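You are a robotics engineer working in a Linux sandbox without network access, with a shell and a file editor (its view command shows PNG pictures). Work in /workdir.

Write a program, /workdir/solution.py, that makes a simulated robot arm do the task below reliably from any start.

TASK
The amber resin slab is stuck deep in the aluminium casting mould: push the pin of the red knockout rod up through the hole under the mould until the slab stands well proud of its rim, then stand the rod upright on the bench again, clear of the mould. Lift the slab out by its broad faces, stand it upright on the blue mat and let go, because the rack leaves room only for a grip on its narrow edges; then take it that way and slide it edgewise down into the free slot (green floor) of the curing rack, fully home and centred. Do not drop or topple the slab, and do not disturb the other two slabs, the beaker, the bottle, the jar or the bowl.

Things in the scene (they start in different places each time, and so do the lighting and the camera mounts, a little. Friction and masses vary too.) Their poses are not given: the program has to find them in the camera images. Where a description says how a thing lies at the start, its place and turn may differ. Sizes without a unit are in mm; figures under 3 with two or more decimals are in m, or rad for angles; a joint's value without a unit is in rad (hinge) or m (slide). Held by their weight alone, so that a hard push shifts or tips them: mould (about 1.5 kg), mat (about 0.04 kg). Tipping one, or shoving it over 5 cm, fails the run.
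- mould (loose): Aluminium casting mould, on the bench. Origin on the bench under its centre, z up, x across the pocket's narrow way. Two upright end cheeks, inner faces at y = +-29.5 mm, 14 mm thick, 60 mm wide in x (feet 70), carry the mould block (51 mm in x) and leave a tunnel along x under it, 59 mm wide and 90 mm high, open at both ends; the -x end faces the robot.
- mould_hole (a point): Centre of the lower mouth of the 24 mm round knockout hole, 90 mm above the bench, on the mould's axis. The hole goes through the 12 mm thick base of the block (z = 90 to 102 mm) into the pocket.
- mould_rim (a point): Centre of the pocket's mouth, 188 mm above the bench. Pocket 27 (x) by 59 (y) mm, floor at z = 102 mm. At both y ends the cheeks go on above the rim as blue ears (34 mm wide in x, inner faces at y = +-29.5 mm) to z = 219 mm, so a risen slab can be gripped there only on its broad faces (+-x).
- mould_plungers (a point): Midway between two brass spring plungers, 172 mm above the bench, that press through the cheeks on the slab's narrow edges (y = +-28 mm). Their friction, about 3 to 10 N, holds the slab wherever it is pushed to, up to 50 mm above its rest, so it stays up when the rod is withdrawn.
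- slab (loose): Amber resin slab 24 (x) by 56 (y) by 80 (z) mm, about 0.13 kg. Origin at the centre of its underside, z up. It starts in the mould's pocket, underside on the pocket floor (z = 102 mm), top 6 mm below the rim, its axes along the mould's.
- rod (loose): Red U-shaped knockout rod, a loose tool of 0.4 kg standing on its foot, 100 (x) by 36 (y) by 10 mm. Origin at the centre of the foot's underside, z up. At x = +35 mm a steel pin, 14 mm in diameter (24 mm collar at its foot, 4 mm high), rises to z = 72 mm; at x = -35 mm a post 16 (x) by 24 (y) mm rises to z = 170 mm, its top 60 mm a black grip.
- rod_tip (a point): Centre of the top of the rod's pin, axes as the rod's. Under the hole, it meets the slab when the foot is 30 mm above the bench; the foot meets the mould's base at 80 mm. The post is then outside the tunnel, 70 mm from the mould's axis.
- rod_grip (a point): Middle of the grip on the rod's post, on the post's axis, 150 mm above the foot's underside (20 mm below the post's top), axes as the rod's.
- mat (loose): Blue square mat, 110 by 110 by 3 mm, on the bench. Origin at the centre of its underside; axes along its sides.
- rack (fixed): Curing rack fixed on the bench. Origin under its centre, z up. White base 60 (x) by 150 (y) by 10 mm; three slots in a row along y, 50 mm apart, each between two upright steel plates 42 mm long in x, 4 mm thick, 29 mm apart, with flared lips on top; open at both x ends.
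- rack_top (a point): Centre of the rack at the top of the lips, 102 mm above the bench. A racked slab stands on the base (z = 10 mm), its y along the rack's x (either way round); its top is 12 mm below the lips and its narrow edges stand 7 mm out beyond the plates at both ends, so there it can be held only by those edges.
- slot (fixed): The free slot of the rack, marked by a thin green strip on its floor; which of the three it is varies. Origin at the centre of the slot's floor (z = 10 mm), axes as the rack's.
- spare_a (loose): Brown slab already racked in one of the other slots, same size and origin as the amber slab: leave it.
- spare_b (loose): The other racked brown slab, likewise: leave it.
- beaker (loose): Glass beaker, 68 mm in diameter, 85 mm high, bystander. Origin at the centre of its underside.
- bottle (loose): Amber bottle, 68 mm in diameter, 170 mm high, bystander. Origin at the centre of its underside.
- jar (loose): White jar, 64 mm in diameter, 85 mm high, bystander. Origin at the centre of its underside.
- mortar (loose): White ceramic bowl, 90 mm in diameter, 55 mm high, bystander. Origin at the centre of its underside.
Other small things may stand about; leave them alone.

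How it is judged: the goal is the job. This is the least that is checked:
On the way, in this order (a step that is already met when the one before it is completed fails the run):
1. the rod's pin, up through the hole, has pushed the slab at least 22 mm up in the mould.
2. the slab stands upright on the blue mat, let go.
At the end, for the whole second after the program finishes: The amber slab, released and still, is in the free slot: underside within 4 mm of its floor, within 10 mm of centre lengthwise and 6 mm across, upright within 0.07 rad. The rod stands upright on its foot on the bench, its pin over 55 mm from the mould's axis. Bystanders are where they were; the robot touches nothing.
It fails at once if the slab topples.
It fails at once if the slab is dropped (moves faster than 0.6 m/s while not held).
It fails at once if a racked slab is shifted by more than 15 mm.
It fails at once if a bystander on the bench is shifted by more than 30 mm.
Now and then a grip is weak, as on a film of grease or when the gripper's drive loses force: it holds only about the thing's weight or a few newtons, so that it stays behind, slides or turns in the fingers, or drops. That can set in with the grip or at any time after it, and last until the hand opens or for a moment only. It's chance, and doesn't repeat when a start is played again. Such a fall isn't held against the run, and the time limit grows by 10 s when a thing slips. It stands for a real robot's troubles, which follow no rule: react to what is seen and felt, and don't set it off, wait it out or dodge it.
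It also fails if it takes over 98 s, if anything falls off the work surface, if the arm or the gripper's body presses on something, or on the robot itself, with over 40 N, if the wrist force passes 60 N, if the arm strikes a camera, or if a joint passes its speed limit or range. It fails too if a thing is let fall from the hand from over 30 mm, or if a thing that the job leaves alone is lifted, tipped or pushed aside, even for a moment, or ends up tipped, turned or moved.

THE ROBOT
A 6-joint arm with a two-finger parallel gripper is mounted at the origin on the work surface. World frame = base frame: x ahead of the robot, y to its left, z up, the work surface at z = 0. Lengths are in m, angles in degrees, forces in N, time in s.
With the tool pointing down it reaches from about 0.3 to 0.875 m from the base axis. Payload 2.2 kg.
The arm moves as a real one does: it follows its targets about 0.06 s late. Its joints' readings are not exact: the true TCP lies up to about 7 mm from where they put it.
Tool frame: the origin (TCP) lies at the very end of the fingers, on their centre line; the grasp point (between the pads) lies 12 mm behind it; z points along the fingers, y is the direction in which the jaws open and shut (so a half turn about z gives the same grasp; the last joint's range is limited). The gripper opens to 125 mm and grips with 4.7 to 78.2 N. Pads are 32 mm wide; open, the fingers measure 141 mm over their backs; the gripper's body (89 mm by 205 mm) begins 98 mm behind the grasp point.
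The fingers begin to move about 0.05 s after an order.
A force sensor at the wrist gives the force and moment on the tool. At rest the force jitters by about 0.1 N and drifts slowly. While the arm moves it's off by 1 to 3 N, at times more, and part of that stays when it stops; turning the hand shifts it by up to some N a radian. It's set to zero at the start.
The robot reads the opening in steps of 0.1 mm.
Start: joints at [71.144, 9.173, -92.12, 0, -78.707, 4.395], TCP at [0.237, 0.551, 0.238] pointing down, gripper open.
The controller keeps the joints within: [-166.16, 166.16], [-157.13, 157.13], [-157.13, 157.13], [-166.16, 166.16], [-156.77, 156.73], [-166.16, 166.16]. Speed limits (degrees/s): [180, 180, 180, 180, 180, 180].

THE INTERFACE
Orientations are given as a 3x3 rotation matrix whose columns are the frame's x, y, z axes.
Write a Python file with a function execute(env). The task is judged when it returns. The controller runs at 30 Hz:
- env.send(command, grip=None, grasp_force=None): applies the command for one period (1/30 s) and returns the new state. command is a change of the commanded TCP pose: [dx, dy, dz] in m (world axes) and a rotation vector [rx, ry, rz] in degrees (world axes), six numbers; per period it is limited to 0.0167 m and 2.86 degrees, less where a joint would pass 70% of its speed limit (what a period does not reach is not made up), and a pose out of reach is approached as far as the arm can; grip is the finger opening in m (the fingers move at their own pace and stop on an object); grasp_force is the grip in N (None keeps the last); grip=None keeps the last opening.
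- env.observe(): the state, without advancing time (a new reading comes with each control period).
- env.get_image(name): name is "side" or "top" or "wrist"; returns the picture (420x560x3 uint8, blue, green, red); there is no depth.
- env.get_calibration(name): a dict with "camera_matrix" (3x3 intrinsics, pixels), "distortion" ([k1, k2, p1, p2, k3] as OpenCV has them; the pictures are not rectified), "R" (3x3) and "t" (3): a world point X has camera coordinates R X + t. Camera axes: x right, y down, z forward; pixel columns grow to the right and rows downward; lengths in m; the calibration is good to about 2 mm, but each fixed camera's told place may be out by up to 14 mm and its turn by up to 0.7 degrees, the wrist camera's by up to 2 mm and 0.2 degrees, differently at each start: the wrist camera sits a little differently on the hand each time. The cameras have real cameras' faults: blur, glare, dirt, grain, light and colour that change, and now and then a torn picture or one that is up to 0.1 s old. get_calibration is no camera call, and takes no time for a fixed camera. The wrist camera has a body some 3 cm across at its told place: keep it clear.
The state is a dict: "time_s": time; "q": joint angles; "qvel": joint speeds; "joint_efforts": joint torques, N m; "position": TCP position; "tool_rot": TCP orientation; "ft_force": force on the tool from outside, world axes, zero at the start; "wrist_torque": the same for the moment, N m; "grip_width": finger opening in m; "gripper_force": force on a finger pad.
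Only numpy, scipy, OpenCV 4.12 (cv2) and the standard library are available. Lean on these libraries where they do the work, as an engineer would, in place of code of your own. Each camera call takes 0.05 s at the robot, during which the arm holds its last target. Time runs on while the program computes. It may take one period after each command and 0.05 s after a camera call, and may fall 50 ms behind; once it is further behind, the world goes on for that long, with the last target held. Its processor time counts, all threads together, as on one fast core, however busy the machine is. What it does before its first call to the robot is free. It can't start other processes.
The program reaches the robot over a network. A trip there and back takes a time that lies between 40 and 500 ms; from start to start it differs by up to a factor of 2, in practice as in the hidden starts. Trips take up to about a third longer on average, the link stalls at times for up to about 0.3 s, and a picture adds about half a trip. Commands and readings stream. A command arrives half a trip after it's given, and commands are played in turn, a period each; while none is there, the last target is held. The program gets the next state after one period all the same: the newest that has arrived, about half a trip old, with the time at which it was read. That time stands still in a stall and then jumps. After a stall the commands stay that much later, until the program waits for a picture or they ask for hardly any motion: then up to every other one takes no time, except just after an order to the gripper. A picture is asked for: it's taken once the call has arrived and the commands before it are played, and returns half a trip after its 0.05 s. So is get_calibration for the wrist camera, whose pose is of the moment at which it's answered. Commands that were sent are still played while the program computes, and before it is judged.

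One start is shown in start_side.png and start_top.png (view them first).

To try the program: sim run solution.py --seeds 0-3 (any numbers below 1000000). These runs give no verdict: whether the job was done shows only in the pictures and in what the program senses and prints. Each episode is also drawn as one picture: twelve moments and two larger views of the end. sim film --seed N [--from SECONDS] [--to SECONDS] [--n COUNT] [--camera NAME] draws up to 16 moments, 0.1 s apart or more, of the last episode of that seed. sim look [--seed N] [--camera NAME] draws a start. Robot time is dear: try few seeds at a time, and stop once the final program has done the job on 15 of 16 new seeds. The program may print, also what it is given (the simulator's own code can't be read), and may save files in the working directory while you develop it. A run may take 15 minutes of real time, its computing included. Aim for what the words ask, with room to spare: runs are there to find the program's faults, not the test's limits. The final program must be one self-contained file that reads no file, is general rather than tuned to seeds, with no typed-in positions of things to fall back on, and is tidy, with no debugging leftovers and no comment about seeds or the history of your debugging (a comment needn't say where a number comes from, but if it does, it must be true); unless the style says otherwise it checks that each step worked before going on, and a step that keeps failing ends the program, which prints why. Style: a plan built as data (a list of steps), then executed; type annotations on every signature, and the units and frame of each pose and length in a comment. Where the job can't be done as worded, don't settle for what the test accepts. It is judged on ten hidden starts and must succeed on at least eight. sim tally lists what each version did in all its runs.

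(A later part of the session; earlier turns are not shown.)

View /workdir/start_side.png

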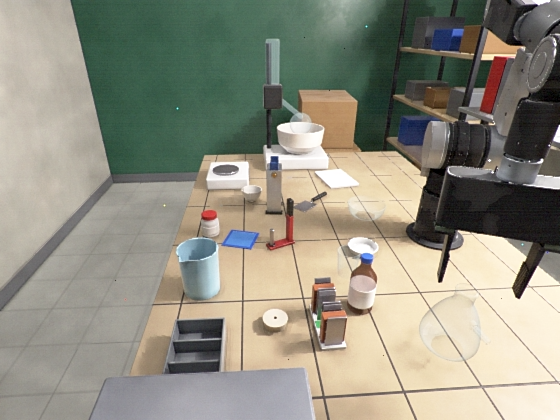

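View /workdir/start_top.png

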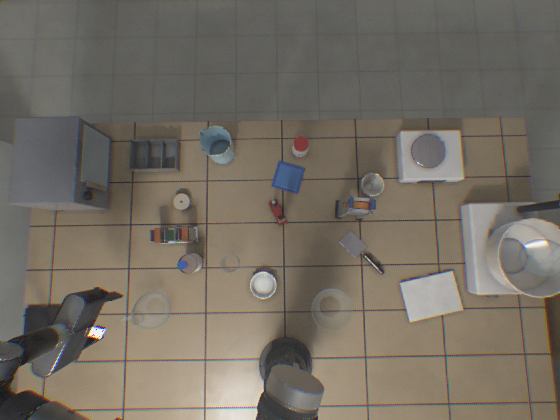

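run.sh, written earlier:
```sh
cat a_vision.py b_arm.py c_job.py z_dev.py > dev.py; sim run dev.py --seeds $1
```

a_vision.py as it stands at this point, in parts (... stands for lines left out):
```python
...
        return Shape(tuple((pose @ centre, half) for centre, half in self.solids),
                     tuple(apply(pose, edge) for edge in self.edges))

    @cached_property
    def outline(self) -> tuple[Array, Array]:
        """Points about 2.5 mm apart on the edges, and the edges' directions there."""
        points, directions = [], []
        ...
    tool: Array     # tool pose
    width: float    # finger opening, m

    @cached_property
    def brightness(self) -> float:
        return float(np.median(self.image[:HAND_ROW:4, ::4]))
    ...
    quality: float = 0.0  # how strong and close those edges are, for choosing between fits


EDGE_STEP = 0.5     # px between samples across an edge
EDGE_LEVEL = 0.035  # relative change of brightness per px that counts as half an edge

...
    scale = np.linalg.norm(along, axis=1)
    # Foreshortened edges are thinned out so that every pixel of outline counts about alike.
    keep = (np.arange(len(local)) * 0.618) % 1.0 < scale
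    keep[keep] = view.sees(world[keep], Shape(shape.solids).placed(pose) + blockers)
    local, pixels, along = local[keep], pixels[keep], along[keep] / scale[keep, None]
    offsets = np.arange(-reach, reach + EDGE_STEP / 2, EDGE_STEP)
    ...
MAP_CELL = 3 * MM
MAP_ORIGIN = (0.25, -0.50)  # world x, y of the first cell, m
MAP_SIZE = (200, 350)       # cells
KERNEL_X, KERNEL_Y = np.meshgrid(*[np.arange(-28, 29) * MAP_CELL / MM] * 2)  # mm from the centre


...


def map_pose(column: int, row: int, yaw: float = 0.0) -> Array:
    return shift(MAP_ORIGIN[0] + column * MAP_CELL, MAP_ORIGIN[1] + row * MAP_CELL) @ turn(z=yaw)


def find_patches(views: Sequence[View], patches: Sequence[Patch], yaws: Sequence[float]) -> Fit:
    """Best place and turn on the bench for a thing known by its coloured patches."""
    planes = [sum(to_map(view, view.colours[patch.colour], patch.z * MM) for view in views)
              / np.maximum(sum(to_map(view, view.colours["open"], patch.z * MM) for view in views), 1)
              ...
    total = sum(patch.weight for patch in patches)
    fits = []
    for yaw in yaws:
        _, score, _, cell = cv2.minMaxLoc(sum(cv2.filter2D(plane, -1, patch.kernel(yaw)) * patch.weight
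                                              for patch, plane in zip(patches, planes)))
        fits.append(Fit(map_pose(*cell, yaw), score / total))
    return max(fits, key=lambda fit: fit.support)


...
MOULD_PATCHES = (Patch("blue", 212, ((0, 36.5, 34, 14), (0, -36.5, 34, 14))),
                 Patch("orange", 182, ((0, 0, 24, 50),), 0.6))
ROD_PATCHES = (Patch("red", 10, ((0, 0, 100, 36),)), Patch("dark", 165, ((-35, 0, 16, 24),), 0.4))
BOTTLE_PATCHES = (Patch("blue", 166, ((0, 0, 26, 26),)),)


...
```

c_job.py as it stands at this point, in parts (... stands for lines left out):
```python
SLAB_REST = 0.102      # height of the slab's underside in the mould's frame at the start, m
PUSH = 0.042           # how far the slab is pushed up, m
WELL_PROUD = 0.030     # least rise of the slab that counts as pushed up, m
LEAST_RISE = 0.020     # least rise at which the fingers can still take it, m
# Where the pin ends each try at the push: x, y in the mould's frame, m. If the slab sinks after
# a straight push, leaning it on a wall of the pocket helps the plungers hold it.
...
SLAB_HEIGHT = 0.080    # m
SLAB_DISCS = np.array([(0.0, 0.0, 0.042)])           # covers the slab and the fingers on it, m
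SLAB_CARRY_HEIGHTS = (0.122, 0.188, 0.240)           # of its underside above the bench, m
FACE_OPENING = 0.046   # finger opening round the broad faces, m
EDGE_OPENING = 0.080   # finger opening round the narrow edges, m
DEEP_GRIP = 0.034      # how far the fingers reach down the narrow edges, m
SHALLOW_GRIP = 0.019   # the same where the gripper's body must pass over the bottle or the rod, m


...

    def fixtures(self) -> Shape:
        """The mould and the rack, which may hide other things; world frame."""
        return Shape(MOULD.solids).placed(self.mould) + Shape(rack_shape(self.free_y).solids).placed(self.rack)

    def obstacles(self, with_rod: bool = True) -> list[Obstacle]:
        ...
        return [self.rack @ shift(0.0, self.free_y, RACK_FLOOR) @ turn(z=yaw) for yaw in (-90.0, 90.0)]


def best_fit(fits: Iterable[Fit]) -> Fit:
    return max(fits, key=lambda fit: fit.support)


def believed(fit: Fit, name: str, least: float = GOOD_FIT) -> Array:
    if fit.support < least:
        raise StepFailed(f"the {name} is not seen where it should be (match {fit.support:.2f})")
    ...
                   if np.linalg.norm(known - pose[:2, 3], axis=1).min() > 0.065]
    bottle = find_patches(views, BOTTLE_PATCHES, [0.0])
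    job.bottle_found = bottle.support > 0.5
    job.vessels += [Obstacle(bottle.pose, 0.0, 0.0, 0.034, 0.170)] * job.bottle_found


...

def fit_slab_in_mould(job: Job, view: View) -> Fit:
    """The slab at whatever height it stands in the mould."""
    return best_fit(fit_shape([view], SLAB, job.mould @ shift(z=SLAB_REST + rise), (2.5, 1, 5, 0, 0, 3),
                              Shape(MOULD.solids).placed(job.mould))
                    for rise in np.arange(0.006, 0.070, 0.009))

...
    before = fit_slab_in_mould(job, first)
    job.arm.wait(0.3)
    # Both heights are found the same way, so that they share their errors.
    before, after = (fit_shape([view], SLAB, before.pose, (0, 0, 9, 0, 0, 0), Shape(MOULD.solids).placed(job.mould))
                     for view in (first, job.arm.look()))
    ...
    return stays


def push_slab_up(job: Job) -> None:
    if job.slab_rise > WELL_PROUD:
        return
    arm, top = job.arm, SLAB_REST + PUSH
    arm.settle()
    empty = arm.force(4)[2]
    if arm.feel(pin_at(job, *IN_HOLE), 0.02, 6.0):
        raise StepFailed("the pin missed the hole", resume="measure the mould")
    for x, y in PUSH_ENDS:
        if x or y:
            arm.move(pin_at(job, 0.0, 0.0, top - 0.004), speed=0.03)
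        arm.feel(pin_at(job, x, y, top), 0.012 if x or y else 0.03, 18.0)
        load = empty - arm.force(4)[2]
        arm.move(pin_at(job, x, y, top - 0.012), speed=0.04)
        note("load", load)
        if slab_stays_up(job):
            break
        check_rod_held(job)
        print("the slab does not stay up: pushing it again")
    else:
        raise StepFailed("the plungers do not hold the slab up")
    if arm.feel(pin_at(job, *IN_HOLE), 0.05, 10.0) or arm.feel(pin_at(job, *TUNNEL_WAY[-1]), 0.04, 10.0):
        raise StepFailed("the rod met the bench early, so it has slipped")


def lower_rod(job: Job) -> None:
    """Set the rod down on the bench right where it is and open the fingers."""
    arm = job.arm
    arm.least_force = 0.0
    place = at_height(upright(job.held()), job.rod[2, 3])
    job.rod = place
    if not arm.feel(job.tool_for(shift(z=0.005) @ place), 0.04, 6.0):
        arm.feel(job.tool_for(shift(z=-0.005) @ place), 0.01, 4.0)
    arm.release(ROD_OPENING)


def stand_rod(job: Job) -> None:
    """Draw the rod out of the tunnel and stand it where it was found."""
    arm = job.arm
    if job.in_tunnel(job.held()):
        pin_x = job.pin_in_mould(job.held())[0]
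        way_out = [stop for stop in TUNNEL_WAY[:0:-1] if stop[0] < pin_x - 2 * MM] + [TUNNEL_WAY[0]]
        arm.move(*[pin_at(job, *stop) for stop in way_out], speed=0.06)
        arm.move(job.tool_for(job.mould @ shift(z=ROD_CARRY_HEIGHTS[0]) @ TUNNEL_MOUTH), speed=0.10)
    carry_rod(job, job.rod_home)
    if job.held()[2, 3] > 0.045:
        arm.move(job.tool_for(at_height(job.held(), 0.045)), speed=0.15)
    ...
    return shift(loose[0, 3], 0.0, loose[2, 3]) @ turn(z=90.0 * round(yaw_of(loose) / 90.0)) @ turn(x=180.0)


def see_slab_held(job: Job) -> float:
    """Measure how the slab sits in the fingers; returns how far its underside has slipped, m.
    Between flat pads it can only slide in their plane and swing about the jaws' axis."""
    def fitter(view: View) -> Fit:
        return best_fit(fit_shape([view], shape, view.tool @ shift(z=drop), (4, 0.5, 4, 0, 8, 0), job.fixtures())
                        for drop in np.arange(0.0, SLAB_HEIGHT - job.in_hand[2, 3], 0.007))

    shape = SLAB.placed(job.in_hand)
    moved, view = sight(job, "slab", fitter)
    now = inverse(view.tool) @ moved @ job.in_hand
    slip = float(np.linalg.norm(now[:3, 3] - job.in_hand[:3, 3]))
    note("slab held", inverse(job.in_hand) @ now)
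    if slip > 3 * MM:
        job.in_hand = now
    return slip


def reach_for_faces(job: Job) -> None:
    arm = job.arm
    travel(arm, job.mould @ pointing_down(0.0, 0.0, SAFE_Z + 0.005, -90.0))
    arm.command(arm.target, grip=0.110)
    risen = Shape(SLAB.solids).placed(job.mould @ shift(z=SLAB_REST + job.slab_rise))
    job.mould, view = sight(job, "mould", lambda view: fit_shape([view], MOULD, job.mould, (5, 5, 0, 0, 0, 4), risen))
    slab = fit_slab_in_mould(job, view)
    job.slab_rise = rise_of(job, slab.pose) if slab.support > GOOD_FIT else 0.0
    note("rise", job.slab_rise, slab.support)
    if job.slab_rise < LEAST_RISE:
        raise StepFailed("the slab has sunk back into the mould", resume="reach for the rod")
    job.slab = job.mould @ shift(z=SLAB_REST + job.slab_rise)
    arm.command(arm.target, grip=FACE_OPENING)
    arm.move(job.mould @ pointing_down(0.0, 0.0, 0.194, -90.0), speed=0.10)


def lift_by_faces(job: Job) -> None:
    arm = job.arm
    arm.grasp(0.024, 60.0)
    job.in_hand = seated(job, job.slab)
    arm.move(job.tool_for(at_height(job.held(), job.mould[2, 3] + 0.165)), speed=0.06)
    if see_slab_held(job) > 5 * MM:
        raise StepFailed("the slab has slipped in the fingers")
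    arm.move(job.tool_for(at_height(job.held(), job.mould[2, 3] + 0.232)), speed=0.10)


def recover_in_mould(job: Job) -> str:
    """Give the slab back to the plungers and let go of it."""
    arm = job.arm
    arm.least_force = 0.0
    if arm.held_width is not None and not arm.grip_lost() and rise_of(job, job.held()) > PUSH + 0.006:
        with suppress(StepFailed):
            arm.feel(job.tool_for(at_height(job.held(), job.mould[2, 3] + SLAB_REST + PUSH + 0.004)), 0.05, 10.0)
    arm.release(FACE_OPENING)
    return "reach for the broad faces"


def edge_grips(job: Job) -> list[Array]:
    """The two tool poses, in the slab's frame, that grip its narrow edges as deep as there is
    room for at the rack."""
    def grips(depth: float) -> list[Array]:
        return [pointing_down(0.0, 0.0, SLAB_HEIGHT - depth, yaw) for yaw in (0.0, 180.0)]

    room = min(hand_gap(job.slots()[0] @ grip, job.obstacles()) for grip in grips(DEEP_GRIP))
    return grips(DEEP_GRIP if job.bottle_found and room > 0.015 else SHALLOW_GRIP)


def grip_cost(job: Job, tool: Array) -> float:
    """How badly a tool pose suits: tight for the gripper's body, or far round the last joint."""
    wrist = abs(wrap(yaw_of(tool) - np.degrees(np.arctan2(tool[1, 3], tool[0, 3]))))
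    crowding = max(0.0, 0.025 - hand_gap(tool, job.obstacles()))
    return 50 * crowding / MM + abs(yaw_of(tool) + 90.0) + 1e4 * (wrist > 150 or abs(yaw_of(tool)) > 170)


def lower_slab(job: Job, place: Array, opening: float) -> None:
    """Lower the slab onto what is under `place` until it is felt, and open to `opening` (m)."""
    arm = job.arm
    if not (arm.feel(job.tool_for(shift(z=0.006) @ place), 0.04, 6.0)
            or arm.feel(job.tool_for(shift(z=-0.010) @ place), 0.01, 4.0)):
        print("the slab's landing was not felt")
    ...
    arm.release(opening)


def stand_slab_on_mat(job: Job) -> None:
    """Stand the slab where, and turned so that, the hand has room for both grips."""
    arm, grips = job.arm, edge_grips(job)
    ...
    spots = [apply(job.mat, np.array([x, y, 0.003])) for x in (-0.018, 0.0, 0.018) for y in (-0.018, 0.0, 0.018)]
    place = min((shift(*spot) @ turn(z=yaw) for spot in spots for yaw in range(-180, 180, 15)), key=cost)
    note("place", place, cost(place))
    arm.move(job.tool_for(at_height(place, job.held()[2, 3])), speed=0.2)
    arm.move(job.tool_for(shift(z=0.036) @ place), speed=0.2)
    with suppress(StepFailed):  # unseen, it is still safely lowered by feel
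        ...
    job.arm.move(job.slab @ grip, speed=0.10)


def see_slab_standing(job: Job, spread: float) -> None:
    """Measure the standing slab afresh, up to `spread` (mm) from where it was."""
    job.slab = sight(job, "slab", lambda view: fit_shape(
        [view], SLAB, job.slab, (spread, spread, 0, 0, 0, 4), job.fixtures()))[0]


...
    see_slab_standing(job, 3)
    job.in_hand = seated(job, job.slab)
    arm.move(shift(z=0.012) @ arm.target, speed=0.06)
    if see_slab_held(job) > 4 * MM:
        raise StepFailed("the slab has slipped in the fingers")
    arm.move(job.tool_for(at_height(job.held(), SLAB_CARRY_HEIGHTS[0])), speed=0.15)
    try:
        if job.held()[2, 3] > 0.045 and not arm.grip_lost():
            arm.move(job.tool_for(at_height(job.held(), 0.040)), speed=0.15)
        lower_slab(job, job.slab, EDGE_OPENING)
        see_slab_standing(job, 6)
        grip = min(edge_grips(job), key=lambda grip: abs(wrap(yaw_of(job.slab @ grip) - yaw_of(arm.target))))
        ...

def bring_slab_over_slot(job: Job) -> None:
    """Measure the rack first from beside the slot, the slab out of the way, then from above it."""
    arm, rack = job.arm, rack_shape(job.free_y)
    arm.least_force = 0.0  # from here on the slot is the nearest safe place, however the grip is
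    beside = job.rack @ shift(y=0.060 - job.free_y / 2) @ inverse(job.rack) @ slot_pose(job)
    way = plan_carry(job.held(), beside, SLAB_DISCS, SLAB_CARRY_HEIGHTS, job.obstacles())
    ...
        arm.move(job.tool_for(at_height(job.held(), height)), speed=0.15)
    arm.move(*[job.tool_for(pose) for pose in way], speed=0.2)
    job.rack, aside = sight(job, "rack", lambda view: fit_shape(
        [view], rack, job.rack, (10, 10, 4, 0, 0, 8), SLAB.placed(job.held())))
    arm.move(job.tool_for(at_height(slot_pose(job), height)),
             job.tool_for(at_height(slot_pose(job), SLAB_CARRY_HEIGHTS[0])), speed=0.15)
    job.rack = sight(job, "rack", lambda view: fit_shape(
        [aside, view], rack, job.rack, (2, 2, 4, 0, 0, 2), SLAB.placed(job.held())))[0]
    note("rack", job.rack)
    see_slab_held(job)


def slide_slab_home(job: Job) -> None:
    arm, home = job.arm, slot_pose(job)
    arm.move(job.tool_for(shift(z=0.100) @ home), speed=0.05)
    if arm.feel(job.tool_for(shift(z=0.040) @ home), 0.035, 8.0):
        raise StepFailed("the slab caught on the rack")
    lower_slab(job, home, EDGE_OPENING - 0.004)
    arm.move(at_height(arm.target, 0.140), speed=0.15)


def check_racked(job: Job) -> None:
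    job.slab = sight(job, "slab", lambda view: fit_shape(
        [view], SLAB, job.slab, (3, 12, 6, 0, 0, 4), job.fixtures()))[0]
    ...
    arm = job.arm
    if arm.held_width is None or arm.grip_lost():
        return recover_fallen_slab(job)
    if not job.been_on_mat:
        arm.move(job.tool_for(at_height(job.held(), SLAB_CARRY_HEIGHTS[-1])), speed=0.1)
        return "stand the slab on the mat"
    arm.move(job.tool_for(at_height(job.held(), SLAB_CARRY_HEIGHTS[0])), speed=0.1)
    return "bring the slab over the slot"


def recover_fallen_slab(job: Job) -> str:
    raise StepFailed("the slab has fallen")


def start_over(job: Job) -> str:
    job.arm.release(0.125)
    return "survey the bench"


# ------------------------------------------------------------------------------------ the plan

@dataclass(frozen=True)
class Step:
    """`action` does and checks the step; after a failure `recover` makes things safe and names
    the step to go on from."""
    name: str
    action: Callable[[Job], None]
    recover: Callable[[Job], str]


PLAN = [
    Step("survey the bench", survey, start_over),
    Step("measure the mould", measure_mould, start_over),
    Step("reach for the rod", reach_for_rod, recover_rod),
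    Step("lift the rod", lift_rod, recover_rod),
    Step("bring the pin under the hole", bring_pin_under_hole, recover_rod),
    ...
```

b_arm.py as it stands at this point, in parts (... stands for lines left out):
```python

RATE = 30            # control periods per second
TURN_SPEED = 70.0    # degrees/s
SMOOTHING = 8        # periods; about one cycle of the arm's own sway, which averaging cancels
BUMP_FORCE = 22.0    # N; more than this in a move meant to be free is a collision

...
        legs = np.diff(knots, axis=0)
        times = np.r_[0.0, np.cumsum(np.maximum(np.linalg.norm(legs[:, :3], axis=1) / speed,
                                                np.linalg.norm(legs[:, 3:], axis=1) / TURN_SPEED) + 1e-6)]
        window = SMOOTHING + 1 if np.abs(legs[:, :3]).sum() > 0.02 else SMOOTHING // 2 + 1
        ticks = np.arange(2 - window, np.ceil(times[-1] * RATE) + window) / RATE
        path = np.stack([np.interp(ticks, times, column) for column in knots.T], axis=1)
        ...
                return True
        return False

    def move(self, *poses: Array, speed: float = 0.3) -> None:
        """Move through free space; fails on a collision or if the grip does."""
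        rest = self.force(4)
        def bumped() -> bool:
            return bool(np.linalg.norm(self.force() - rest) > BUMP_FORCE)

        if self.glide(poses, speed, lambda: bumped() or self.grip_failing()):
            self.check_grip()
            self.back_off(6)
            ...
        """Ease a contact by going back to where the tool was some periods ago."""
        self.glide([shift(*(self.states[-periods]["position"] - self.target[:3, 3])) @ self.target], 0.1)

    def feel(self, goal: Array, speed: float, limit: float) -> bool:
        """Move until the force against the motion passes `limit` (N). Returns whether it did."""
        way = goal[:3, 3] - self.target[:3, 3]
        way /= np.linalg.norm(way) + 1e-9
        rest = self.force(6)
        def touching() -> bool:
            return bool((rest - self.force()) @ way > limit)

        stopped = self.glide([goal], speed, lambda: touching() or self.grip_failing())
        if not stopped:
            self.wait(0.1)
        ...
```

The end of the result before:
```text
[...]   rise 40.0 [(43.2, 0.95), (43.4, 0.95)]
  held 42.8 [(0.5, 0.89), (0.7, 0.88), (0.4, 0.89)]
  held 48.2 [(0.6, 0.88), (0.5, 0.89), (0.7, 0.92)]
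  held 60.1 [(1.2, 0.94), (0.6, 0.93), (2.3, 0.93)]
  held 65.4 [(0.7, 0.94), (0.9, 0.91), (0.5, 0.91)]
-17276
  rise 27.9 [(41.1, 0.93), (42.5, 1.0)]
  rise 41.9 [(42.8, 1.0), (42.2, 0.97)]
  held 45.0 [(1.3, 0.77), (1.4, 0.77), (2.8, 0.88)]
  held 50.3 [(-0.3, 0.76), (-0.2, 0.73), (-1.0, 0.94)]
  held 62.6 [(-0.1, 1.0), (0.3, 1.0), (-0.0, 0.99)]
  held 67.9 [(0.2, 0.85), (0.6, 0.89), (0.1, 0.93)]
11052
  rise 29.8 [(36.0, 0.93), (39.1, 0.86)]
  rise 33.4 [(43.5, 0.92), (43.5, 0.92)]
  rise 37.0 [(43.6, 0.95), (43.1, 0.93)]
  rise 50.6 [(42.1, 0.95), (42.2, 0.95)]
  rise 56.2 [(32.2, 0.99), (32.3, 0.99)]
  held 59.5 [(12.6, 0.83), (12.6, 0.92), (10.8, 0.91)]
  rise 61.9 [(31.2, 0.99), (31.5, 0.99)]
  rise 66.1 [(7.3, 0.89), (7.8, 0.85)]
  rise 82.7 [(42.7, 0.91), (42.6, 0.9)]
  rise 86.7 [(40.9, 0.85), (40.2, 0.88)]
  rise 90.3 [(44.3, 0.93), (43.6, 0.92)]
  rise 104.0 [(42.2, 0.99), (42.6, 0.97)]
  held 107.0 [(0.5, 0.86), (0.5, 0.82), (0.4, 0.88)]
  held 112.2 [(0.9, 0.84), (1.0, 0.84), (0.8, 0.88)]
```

```bash
cd /workdir; python3 - <<'E'
def sub(s,a,b):
    assert s.count(a)==1,(s.count(a),a); return s.replace(a,b)
def between(s,a,b,new):
    i=s.index(a); j=s.index(b,i); return s[:i]+new+s[j:]
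s=open('a_vision.py').read()
s=sub(s,'''        fits.append(Fit(map_pose(*cell, yaw), score / total))
    return max(fits, key=lambda fit: fit.support)''','''        fits.append(Fit(map_pose(*cell, yaw), score / total, score / total))
    return best_fit(fits)''')
s=sub(s,'''EDGE_STEP = 0.5''','''def best_fit(fits: Iterable[Fit]) -> Fit:
    return max(fits, key=lambda fit: fit.quality)


EDGE_STEP = 0.5''')
s=sub(s,'''yaws: Sequence[float]) -> Fit:
    """Best place and turn on the bench for a thing known by its coloured patches."""''','''yaws: Sequence[float],
                 allowed: Array | float = 1.0) -> Fit:
    """Best place and turn on the bench for a thing known by its coloured patches, among the map
    cells where `allowed` is 1."""''')
s=sub(s,'''        _, score, _, cell = cv2.minMaxLoc(sum(cv2.filter2D(plane, -1, patch.kernel(yaw)) * patch.weight
                                              for patch, plane in zip(patches, planes)))
''','''        scores = sum(cv2.filter2D(plane, -1, patch.kernel(yaw)) * patch.weight
                     for patch, plane in zip(patches, planes))
        _, score, _, cell = cv2.minMaxLoc(scores * allowed)
''')
s=sub(s,'''BOTTLE_PATCHES =''','''SLAB_PATCHES = (Patch("orange", 78, ((0, 0, 24, 56),)),)
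BOTTLE_PATCHES =''')
s=sub(s,'''KERNEL_X, KERNEL_Y =''','''MAP_POINTS = np.dstack(np.meshgrid(*map(np.arange, MAP_SIZE))) * MAP_CELL + MAP_ORIGIN  # world x, y, m
KERNEL_X, KERNEL_Y =''')
s=sub(s,'''    return shift(MAP_ORIGIN[0] + column * MAP_CELL, MAP_ORIGIN[1] + row * MAP_CELL) @ turn(z=yaw)''','''    return shift(*MAP_POINTS[row, column]) @ turn(z=yaw)''')
s=sub(s,'''    @cached_property
    def outline''','''    def blocking(self, pose: Array) -> Shape:
        """Only the solids, put at a pose: the thing as something that hides others."""
        return Shape(self.solids).placed(pose)

    @cached_property
    def outline''')
s=sub(s,"Shape(shape.solids).placed(pose)","shape.blocking(pose)")
open('a_vision.py','w').write(s)

s=open('b_arm.py').read()
s=sub(s,"SMOOTHING = 8 ","SMOOTHING = 7 ")
s=sub(s,"window = SMOOTHING + 1 if np.abs(legs[:, :3]).sum() > 0.02 else SMOOTHING // 2 + 1","window = SMOOTHING if np.abs(legs[:, :3]).sum() > 0.015 else SMOOTHING - 2")
s=sub(s,"speed: float = 0.3)","speed: float = 0.35)")
s=sub(s,"def feel(self, goal: Array, speed: float, limit: float)","def feel(self, *poses: Array, speed: float, limit: float)")
s=sub(s,"way = goal[:3, 3] - self.target","way = poses[-1][:3, 3] - self.target")
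s=sub(s,"self.glide([goal], speed","self.glide(poses, speed")
open('b_arm.py','w').write(s)

s=open('c_job.py').read()
s=between(s,'def best_fit','def believed','')
s=sub(s,"Shape(MOULD.solids).placed(self.mould) + Shape(rack_shape(self.free_y).solids).placed(self.rack)","MOULD.blocking(self.mould) + rack_shape(self.free_y).blocking(self.rack)")
s=s.replace("Shape(MOULD.solids).placed(job.mould)","MOULD.blocking(job.mould)").replace("SLAB.placed(job.held())","SLAB.blocking(job.held())")
s=sub(s,"SHALLOW_GRIP = 0.019","SHALLOW_GRIP = 0.020")
s=sub(s,"job.vessels += [Obstacle(bottle.pose, 0.0, 0.0, 0.034, 0.170)] * job.bottle_found","""if job.bottle_found:
        job.vessels += [Obstacle(bottle.pose, 0.0, 0.0, 0.034, 0.145), Obstacle(bottle.pose, 0.0, 0.0, 0.020, 0.170)]""")
s=sub(s,"(2.5, 1, 5, 0, 0, 3)","(2.5, 0.3, 5, 0, 0, 2)")
s=between(s,'def push_slab_up','def stand_rod','''def push_slab_up(job: Job) -> None:
    if job.slab_rise > WELL_PROUD:
        return
    arm, top = job.arm, SLAB_REST + PUSH
    arm.wait(0.2)
    if arm.feel(pin_at(job, *IN_HOLE), speed=0.02, limit=6.0):
        raise StepFailed("the pin missed the hole", resume="measure the mould")
    for x, y in PUSH_ENDS:
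        if x or y:
            arm.move(pin_at(job, 0.0, 0.0, top - 0.004), speed=0.04)
        arm.feel(pin_at(job, x, y, top), speed=0.012 if x or y else 0.04, limit=18.0)
        arm.move(pin_at(job, x, y, top - 0.012), speed=0.05)
        if slab_stays_up(job):
            break
        check_rod_held(job)
        print("the slab does not stay up: pushing it again")
    else:
        raise StepFailed("the plungers do not hold the slab up")
    if arm.feel(pin_at(job, *IN_HOLE), pin_at(job, *TUNNEL_WAY[-1]), speed=0.05, limit=8.0):
        raise StepFailed("the rod met the bench early, so it has slipped")


def set_down(job: Job, place: Array, opening: float) -> None:
    """Lower the thing held towards a pose until its landing is felt, and open to `opening` (m)."""
    arm = job.arm
    arm.least_force = 0.0
    if not arm.feel(job.tool_for(shift(z=0.004) @ place), speed=0.045, limit=6.0):
        arm.feel(job.tool_for(shift(z=-0.010) @ place), speed=0.012, limit=4.0)
    note("down", inverse(place) @ job.held())
    arm.release(opening)


def lower_rod(job: Job) -> None:
    """Set the rod down on the bench right where it is."""
    job.rod = at_height(upright(job.held()), job.rod[2, 3])
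    set_down(job, job.rod, ROD_OPENING)


''')
s=sub(s,'''        arm.move(*[pin_at(job, *stop) for stop in way_out], speed=0.06)
        arm.move(job.tool_for(job.mould @ shift(z=ROD_CARRY_HEIGHTS[0]) @ TUNNEL_MOUTH), speed=0.10)
''','''        arm.move(*[pin_at(job, *stop) for stop in way_out],
                 job.tool_for(job.mould @ shift(z=ROD_CARRY_HEIGHTS[0]) @ TUNNEL_MOUTH), speed=0.07)
''')
s=between(s,'def see_slab_held','def edge_grips','''def see_slab_held(job: Job) -> float:
    """Measure how the slab sits in the fingers; returns how far its underside has slipped, m.
    It is taken to have slid along the fingers, and to have swung too only if that fits badly."""
    shape = SLAB.placed(job.in_hand)

    def fitter(view: View) -> Fit:
        for spread in ((1, 0.5, 4, 0, 0.3, 0), (4, 0.5, 4, 0, 10, 0)):
            fit = best_fit(fit_shape([view], shape, view.tool @ shift(z=drop), spread, job.fixtures())
                           for drop in np.arange(0.0, SLAB_HEIGHT - job.in_hand[2, 3], 0.007))
            if fit.support > GOOD_FIT + 0.1:
                break
        return fit

    moved, view = sight(job, "slab", fitter)
    now = inverse(view.tool) @ moved @ job.in_hand
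    slip = float(np.linalg.norm(now[:3, 3] - job.in_hand[:3, 3]))
    note("slab held", inverse(job.in_hand) @ now)
    if slip > 3 * MM:
        job.in_hand = now
    return slip


def note_slab_in_mould(job: Job, view: View) -> None:
    """Take the slab's height in the mould from a picture; fail if it is too low to grip."""
    slab = fit_slab_in_mould(job, view)
    if slab.support < GOOD_FIT:
        slab = fit_slab_in_mould(job, job.arm.look())
    job.slab_rise = rise_of(job, slab.pose) if slab.support > GOOD_FIT else 0.0
    note("rise", job.slab_rise, slab.support)
    job.slab = job.mould @ shift(z=SLAB_REST + job.slab_rise)
    if job.slab_rise < LEAST_RISE:
        raise StepFailed("the slab is not standing proud of the mould", resume="reach for the rod")


def reach_for_faces(job: Job) -> None:
    arm = job.arm
    travel(arm, job.mould @ at_height(FACE_GRIP, SAFE_Z + 0.005))
    arm.command(arm.target, grip=0.110)
    risen = SLAB.blocking(job.mould @ shift(z=SLAB_REST + job.slab_rise))
    job.mould, view = sight(job, "mould", lambda view: fit_shape([view], MOULD, job.mould, (5, 5, 0, 0, 0, 4), risen))
    note_slab_in_mould(job, view)
    arm.command(arm.target, grip=FACE_OPENING)
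    arm.move(job.mould @ FACE_GRIP, speed=0.12)


def lift_by_faces(job: Job) -> None:
    """Draw the slab up while the plungers can still catch it, check the grip, then lift it out."""
    arm = job.arm
    arm.grasp(0.024, 60.0)
    job.in_hand = seated(job, job.slab)
    arm.move(shift(z=0.010) @ arm.target, speed=0.05)
    if see_slab_held(job) > 6 * MM:
        raise StepFailed("the slab has slipped in the fingers")
    arm.move(job.tool_for(at_height(job.held(), job.mould[2, 3] + 0.232)), speed=0.12)


def recover_in_mould(job: Job) -> str:
    """Give the slab back to the plungers and let go of it, ready for a fresh grip."""
    arm = job.arm
    arm.least_force = 0.0
    try:
        if arm.held_width is not None:
            if rise_of(job, job.held()) > PLUNGERS_HOLD + 0.006:
                arm.feel(job.tool_for(at_height(job.held(), job.mould[2, 3] + SLAB_REST + PLUNGERS_HOLD)),
                         speed=0.05, limit=10.0)
            arm.release(FACE_OPENING)
            arm.move(job.mould @ FACE_GRIP, speed=0.06)
            note_slab_in_mould(job, arm.look())
            return "lift the slab by its broad faces"
    except StepFailed:
        arm.release(FACE_OPENING)
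    return "reach for the broad faces"


''')
s=sub(s,"LEAST_RISE = 0.020 ","PLUNGERS_HOLD = 0.050  # greatest rise at which the plungers hold it, m\nLEAST_RISE = 0.020 ")
s=sub(s,"FACE_OPENING = 0.046 ","FACE_GRIP = pointing_down(0.0, 0.0, 0.194, -90.0)    # tool pose in the mould's frame\nFACE_OPENING = 0.046 ")
s=between(s,'def lower_slab','def stand_slab_on_mat','')
s=between(s,'    arm.move(job.tool_for(at_height(place, job.held()[2, 3])), speed=0.2)','def see_slab_standing','''    above = at_height(place, job.held()[2, 3])
    arm.move(job.tool_for(above), speed=0.22)
    arm.move(job.tool_for(shift(z=0.032) @ place), speed=0.22)
    with suppress(StepFailed):  # unseen, it is still safely lowered by feel
        if see_slab_held(job) > 3 * MM:
            arm.move(job.tool_for(at_height(place, max(job.held()[2, 3], 0.020))), speed=0.05)
    job.slab = place
    set_down(job, place, FACE_OPENING + 0.006)
    job.been_on_mat = True


def reach_for_edges(job: Job) -> None:
    """Check from above that the slab stands free, and put the open fingers round its narrow edges."""
    arm = job.arm
    grip = min(edge_grips(job), key=lambda grip: grip_cost(job, job.slab @ grip))
    hover = at_height(job.slab @ grip, TURNING_Z)
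    if np.linalg.norm(arm.target[:2, 3] - hover[:2, 3]) > 0.02:
        travel(arm, at_height(hover, SAFE_Z))
    else:
        arm.move(at_height(arm.target, TURNING_Z), speed=0.2)
    arm.command(arm.target, grip=EDGE_OPENING)
    arm.move(hover)
    see_slab_standing(job, 10)
    note("slab on mat", job.slab, grip)
    arm.move(at_height(job.slab @ grip, TURNING_Z - 0.015), job.slab @ grip, speed=0.12)


''')
s=sub(s,"DEEP_GRIP = 0.034 ","TURNING_Z = 0.130      # TCP height at which the gripper's body turns above the mould's ears, m\nDEEP_GRIP = 0.034 ")
s=sub(s,"(spread, spread, 0, 0, 0, 4), job.fixtures()))[0]","(spread, spread, 0, 0, 0, 6), job.fixtures()))[0]")
s=sub(s,"lower_slab(job, job.slab, EDGE_OPENING)","set_down(job, job.slab, EDGE_OPENING)")
s=sub(s,"    if see_slab_held(job) > 4 * MM:","    if see_slab_held(job) > 5 * MM:")
s=sub(s,'''    arm, rack = job.arm, rack_shape(job.free_y)
''','''    if not job.been_on_mat:
        raise StepFailed("the slab has not stood on the mat yet")
    arm, rack = job.arm, rack_shape(job.free_y)
''')
s=between(s,'def slide_slab_home','def check_racked','''def slide_slab_home(job: Job) -> None:
    arm, home = job.arm, slot_pose(job)
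    job.slab = home
    if arm.feel(*[job.tool_for(shift(z=z) @ home) for z in (0.102, 0.040)], speed=0.04, limit=8.0):
        raise StepFailed("the slab caught on the rack")
    set_down(job, home, EDGE_OPENING - 0.004)
    arm.move(at_height(arm.target, 0.140), speed=0.15)


''')
s=between(s,'def recover_fallen_slab','def start_over','''def recover_fallen_slab(job: Job) -> str:
    """Look for a slab that has left the fingers: in the slot, or standing anywhere else."""
    arm = job.arm
    last_seen = job.slab if arm.held_width is None else job.held()
    arm.release(EDGE_OPENING)
    home = job.slots()[0]
    if job.been_on_mat and np.linalg.norm(last_seen[:2, 3] - home[:2, 3]) < 0.03:
        arm.move(at_height(arm.target, max(arm.target[2, 3], 0.140)), speed=0.15)
        racked = fit_shape([arm.look()], SLAB, home, (3, 15, 4, 0, 0, 4), job.fixtures())
        if racked.support > GOOD_FIT:
            job.slab = racked.pose
            return "check the racked slab"
    views = overlook(job, last_seen)
    allowed = np.all([thing.distance(MAP_POINTS) > 0.01 for thing in job.obstacles()], axis=0)
    rough = believed(find_patches(views, SLAB_PATCHES, range(-90, 90, 8), allowed), "fallen slab", 0.2)
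    standing = fit_shape(views, SLAB, rough, (10, 10, 3, 0, 0, 8), job.fixtures())
    note("fallen", standing.pose, standing.support)
    if standing.support < GOOD_FIT + 0.1:
        raise StepFailed("the fallen slab is not standing upright")
    job.slab = standing.pose
    return "reach for the narrow edges"


''')
open('c_job.py','w').write(s)
E
sed -i 's/sim run dev.py --seeds $1/sim run dev.py --seeds $1 > log_$1.txt; grep -v -e "done: \\(surv\\|meas\\|reach\\|bring\\|lift\\|slide\\)" -e drawn -e " way " -e "rod in hand" log_$1.txt/' run.sh; bash run.sh 10-15
```

```text
seed 10: ran (66.52 s, 1.58 s of it while the program computed)
  peaks (forces smoothed over 0.04 s; joint_speed as a share of its limit): {'wrist_N': 18.38, 'joint_speed': 0.41}
  printed:
    KEY -10744
         5.5 survey [649. -11.   0.   0.   0.  15.] [ 637. -164.    0.    0.    0.   -6.] [457.59 167.7    0.     0.     0.    -1.77] [556. 307.   0.   0.   0.  12.] [0.37, 0.62, 0.36]
         17.0 rod held [ 0.13 -0.64  0.84 -0.07  0.   -0.  ]
         20.7 rod held [ 0.31  0.56 -1.53 -0.17 -0.    0.  ]
         26.3 stays 0.045 0.812 0.044 0.794
     27.8 s  done: push the slab up
         33.8 down [ 0.2  -0.35 -0.   -0.   -0.    0.  ]
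     35.4 s  done: stand the rod on the bench
         38.0 rise 0.043 0.959
         40.3 slab held [ 0.   -0.26 -0.58  0.02  0.    0.  ]
         41.5 place [661.73  11.05   3.     0.     0.   -15.  ] 549.391
         44.6 slab held [ 0.19 -0.2  -1.57  0.    0.    0.  ]
         46.9 down [ 0.32 -0.27 -0.92  0.    0.    0.  ]
     47.2 s  done: stand the slab on the mat
         50.0 slab on mat [662.4   11.52   3.     0.     0.   -15.7 ] [  0.   0.  46. 180.   0.   0.]
         53.0 slab held [-0.62  0.05 -4.13  0.    0.09  0.  ]
         58.1 rack [559.37 306.07  -1.92   0.     0.    12.58]
         58.5 slab held [ 0.14 -0.1   0.3  -0.    0.02  0.  ]
         63.4 down [ 0.17  0.01 -2.06 -0.   -0.   -0.  ]
         65.1 final [-0.21 -0.9  -2.54  0.    0.    0.1 ]
     65.1 s  done: check the racked slab
    the slab is racked and the rod stands clear
seed 11: ran (64.31 s, 1.53 s of it while the program computed)
  peaks (forces smoothed over 0.04 s; joint_speed as a share of its limit): {'wrist_N': 16.95, 'joint_speed': 0.43}
  printed:
    KEY 30091
         5.6 survey [619. -26.   0.   0.   0.   9.] [ 475. -113.    0.    0.    0.  -12.] [465.14  34.69   0.     0.     0.    -6.1 ] [508. 163.   0.   0.   0.   0.] [0.54, 0.42, 0.68]
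         16.6 rod held [ 0.1  -0.5   1.31  0.06  0.    0.  ]
         19.9 rod held [ 0.12 -0.02 -0.24 -0.01 -0.   -0.  ]
         25.7 stays 0.043 0.957 0.044 0.93
     27.1 s  done: push the slab up
         32.5 down [ 0.31 -0.23 -0.    0.    0.    0.  ]
     34.1 s  done: stand the rod on the bench
         36.1 rise 0.043 0.947
         38.6 slab held [-0.01 -0.33  0.    0.03  0.   -0.  ]
         39.7 place [636.78 -23.18   3.     0.     0.   -15.  ] 108.0
         43.0 slab held [ 0.08 -0.07 -1.4   0.01  0.   -0.  ]
         45.1 down [ 0.27 -0.1   0.52  0.    0.    0.  ]
     45.5 s  done: stand the slab on the mat
         48.4 slab on mat [637.48 -22.86   3.     0.     0.   -15.53] [  0.   0.  46. 180.   0.   0.]
         51.4 slab held [-0.99  0.12 -3.87 -0.    0.1   0.  ]
         56.0 rack [508.19 163.96  -3.43   0.     0.     2.45]
         56.4 slab held [ 0.03 -0.03 -0.01  0.    0.06  0.  ]
         61.2 down [ 0.1   0.12  0.07 -0.    0.   -0.  ]
         63.0 final [-1.41  1.15 -1.85  0.    0.    0.02]
     63.0 s  done: check the racked slab
    the slab is racked and the rod stands clear
seed 12: ran (65.01 s, 1.39 s of it while the program computed)
  peaks (forces smoothed over 0.04 s; joint_speed as a share of its limit): {'wrist_N': 14.75, 'joint_speed': 0.46}
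  printed:
    KEY 11487
         5.3 survey [634.  91.   0.   0.   0.  -3.] [529. -44.   0.   0.   0. -12.] [477.08 140.58   0.     0.     0.    26.52] [526. 355.   0.   0.   0.  -6.] [0.68, 0.4, 0.54]
         16.3 rod held [-0.02 -0.03 -1.14 -0.22 -0.    0.  ]
         19.6 rod held [-0.09  0.38 -1.43 -0.1  -0.    0.  ]
         25.3 stays 0.047 0.985 0.047 0.923
     26.7 s  done: push the slab up
         32.1 down [ 0.2  -0.27 -0.    0.   -0.   -0.  ]
     33.8 s  done: stand the rod on the bench
         35.8 rise 0.043 0.947
         38.2 slab held [ 0.1   0.14 -0.82 -0.01 -0.    0.  ]
         39.3 place [652.92 108.03   3.     0.     0.   -45.  ] 115.456
         42.6 slab held [ 0.22  0.68 -6.02  0.01  0.    0.  ]
         45.6 down [ 0.06  0.06 -7.62  0.    0.    0.  ]
     46.0 s  done: stand the slab on the mat
         48.8 slab on mat [653.63 108.01   3.     0.     0.   -44.83] [  0.   0.  60. 180.   0.   0.]
         51.6 slab held [-0.51  0.08 -3.81 -0.   -0.01 -0.  ]
         56.5 rack [527.51 352.23  -0.09   0.     0.    -8.26]
         56.9 slab held [-0.    0.07  0.15  0.    0.02  0.  ]
         61.8 down [ 0.19 -0.04 -3.45 -0.    0.   -0.  ]
         63.6 final [-0.89  0.02 -2.88  0.    0.    0.33]
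     63.6 s  done: check the racked slab
    the slab is racked and the rod stands clear
seed 13: ran (79.43 s, 1.21 s of it while the program computed)
  peaks (forces smoothed over 0.04 s; joint_speed as a share of its limit): {'wrist_N': 13.84, 'joint_speed': 0.49}
  printed:
    KEY 31104
         5.1 survey [655.  13.   0.   0.   0.  -3.] [ 649. -122.    0.    0.    0.   -6.] [484.02  81.65   0.     0.     0.     8.84] [556. 229.   0.   0.   0.   0.] [0.67, 0.4, 0.54]
         15.8 rod held [-0.05  0.68 -2.22 -0.19 -0.   -0.  ]
         18.9 rod held [ 0.23  0.44 -1.86 -0.25 -0.   -0.  ]
         24.8 stays 0.041 0.899 0.04 0.912
     26.2 s  done: push the slab up
         31.2 down [ 0.37 -0.32  2.11 -0.   -0.   -0.  ]
     32.7 s  done: stand the rod on the bench
         34.9 rise 0.041 0.973
     36.5 s  failed: lift the slab by its broad faces: the grip went weak
         37.5 rise 0.04 0.963
         38.8 slab held [ 0.16 -0.07 -0.56  0.01  0.   -0.  ]
         39.9 place [637.97  31.92   3.     0.     0.     0.  ] 1700.053
         43.0 slab held [ 0.19  0.2  -0.85 -0.01 -0.   -0.  ]
         45.2 down [ 0.25 -0.3  -1.22  0.    0.    0.  ]
     45.5 s  done: stand the slab on the mat
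         48.3 slab on mat [639.05  32.54   3.     0.     0.    -0.46] [  0.   0.  46. 180.   0.   0.]
         51.1 slab held [-0.75  0.09 -3.97  0.   -0.01  0.  ]
         55.8 rack [557.56 225.59   0.33   0.     0.    -0.49]
         56.1 slab held [ 0.18 -0.03  0.3  -0.    0.02  0.  ]
         61.1 down [ 0.18  0.09 -3.91 -0.    0.    0.  ]
         62.8 final [-0.39  0.27 -4.25  0.    0.    0.38]
     62.8 s  failed: check the racked slab: the slab is -0 mm across, 0 mm along and -4 mm up from home
         65.0 slab on mat [558.46 174.63   9.08  -0.    -0.   -90.04] [  0.   0.  46. 180.   0.   0.]
         67.7 slab held [-0.96  0.17 -2.01 -0.   -0.07 -0.  ]
         71.3 rack [557.21 225.69   0.15   0.     0.    -0.23]
         71.6 slab held [-0.99  0.15 -2.2  -0.   -0.06 -0.  ]
         76.4 down [ 0.09  0.13 -1.09 -0.    0.   -0.  ]
         78.0 final [-0.23  0.67 -0.65  0.    0.    0.45]
     78.0 s  done: check the racked slab
    the slab is racked and the rod stands clear
seed 14: ran (68.91 s, 1.45 s of it while the program computed)
  peaks (forces smoothed over 0.04 s; joint_speed as a share of its limit): {'wrist_N': 12.39, 'joint_speed': 0.41}
  printed:
    KEY -1503
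         5.1 survey [679. 163.   0.   0.   0.   3.] [ 529. -275.    0.    0.    0.   12.] [555.19  87.54   0.     0.     0.   -27.64] [472. 382.   0.   0.   0.  -6.] [0.49, 0.45, 0.67]
         15.9 rod held [ 0.08  0.9  -2.37 -0.02  0.   -0.  ]
         20.5 rod held [ 0.19  0.47 -2.16 -0.25 -0.    0.  ]
         26.1 stays 0.044 0.887 0.043 0.873
     27.5 s  done: push the slab up
         34.3 down [ 0.33 -0.22 -0.01  0.    0.    0.  ]
     35.8 s  done: stand the rod on the bench
         38.3 rise 0.042 0.918
     39.9 s  failed: lift the slab by its broad faces: the grip went weak
         40.8 rise 0.041 0.976
         42.0 slab held [ 0.22  0.03 -0.15  0.01  0.   -0.  ]
         43.2 place [679. 163.   3.   0.   0. -30.] 90.0
         47.6 slab held [ 0.21  0.01 -0.5   0.04  0.   -0.  ]
         50.0 down [ 0.29 -0.1  -1.91 -0.    0.    0.  ]
     50.3 s  done: stand the slab on the mat
         53.0 slab on mat [679.71 163.79   3.     0.     0.   -30.6 ] [  0.   0.  46. 180.   0.   0.]
         55.9 slab held [-1.1   0.16 -3.55 -0.    0.05 -0.  ]
         60.7 rack [474.52 380.65  -2.65   0.     0.    -4.61]
         61.0 slab held [ 0.   -0.06  0.19 -0.    0.04  0.  ]
         65.8 down [ 0.05  0.1  -0.59 -0.    0.    0.  ]
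         67.5 final [-0.34  0.5  -1.49  0.    0.    0.11]
     67.5 s  done: check the racked slab
    the slab is racked and the rod stands clear
seed 15: ran (66.93 s, 0.92 s of it while the program computed)
  peaks (forces smoothed over 0.04 s; joint_speed as a share of its limit): {'wrist_N': 13.51, 'joint_speed': 0.4}
  printed:
    KEY 23129
         5.4 survey [598.  25.   0.   0.   0.  15.] [ 643. -200.    0.    0.    0.  -12.] [442.68 142.95   0.     0.     0.    36.51] [544. 349.   0.   0.   0.  12.] [0.34, 0.59, 0.38]
         17.2 rod held [-0.09 -0.08  1.06  0.29 -0.    0.  ]
         20.9 rod held [ 0.26 -1.09 -0.45  0.43  0.   -0.  ]
         26.6 stays 0.043 0.824 0.044 0.855
     28.0 s  done: push the slab up
         33.7 down [-0.2  -0.12 -0.    0.    0.   -0.  ]
     35.4 s  done: stand the rod on the bench
         38.0 rise 0.043 0.968
         40.5 slab held [ 0.18  0.12 -1.03 -0.01  0.   -0.  ]
         41.5 place [598.  25.   3.   0.   0. -30.] 90.0
         45.0 slab held [ 0.15  0.15 -1.47  0.08  0.   -0.  ]
         47.4 down [ 0.31 -0.15 -1.29 -0.    0.    0.  ]
     47.7 s  done: stand the slab on the mat
         50.5 slab on mat [598.97  25.21   3.     0.     0.   -30.76] [  0.   0.  60. 180.   0.   0.]
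         53.4 slab held [-0.59  0.05 -4.17  0.    0.05  0.  ]
         58.7 rack [548.14 347.31  -4.72   0.     0.    13.6 ]
         59.1 slab held [0.09 0.05 0.02 0.   0.   0.  ]
         63.9 down [ 0.06  0.04  0.43 -0.    0.   -0.  ]
         65.5 final [-0.75  0.95  0.51  0.    0.    0.85]
     65.5 s  done: check the racked slab
    the slab is racked and the rod stands clear
6 run
```

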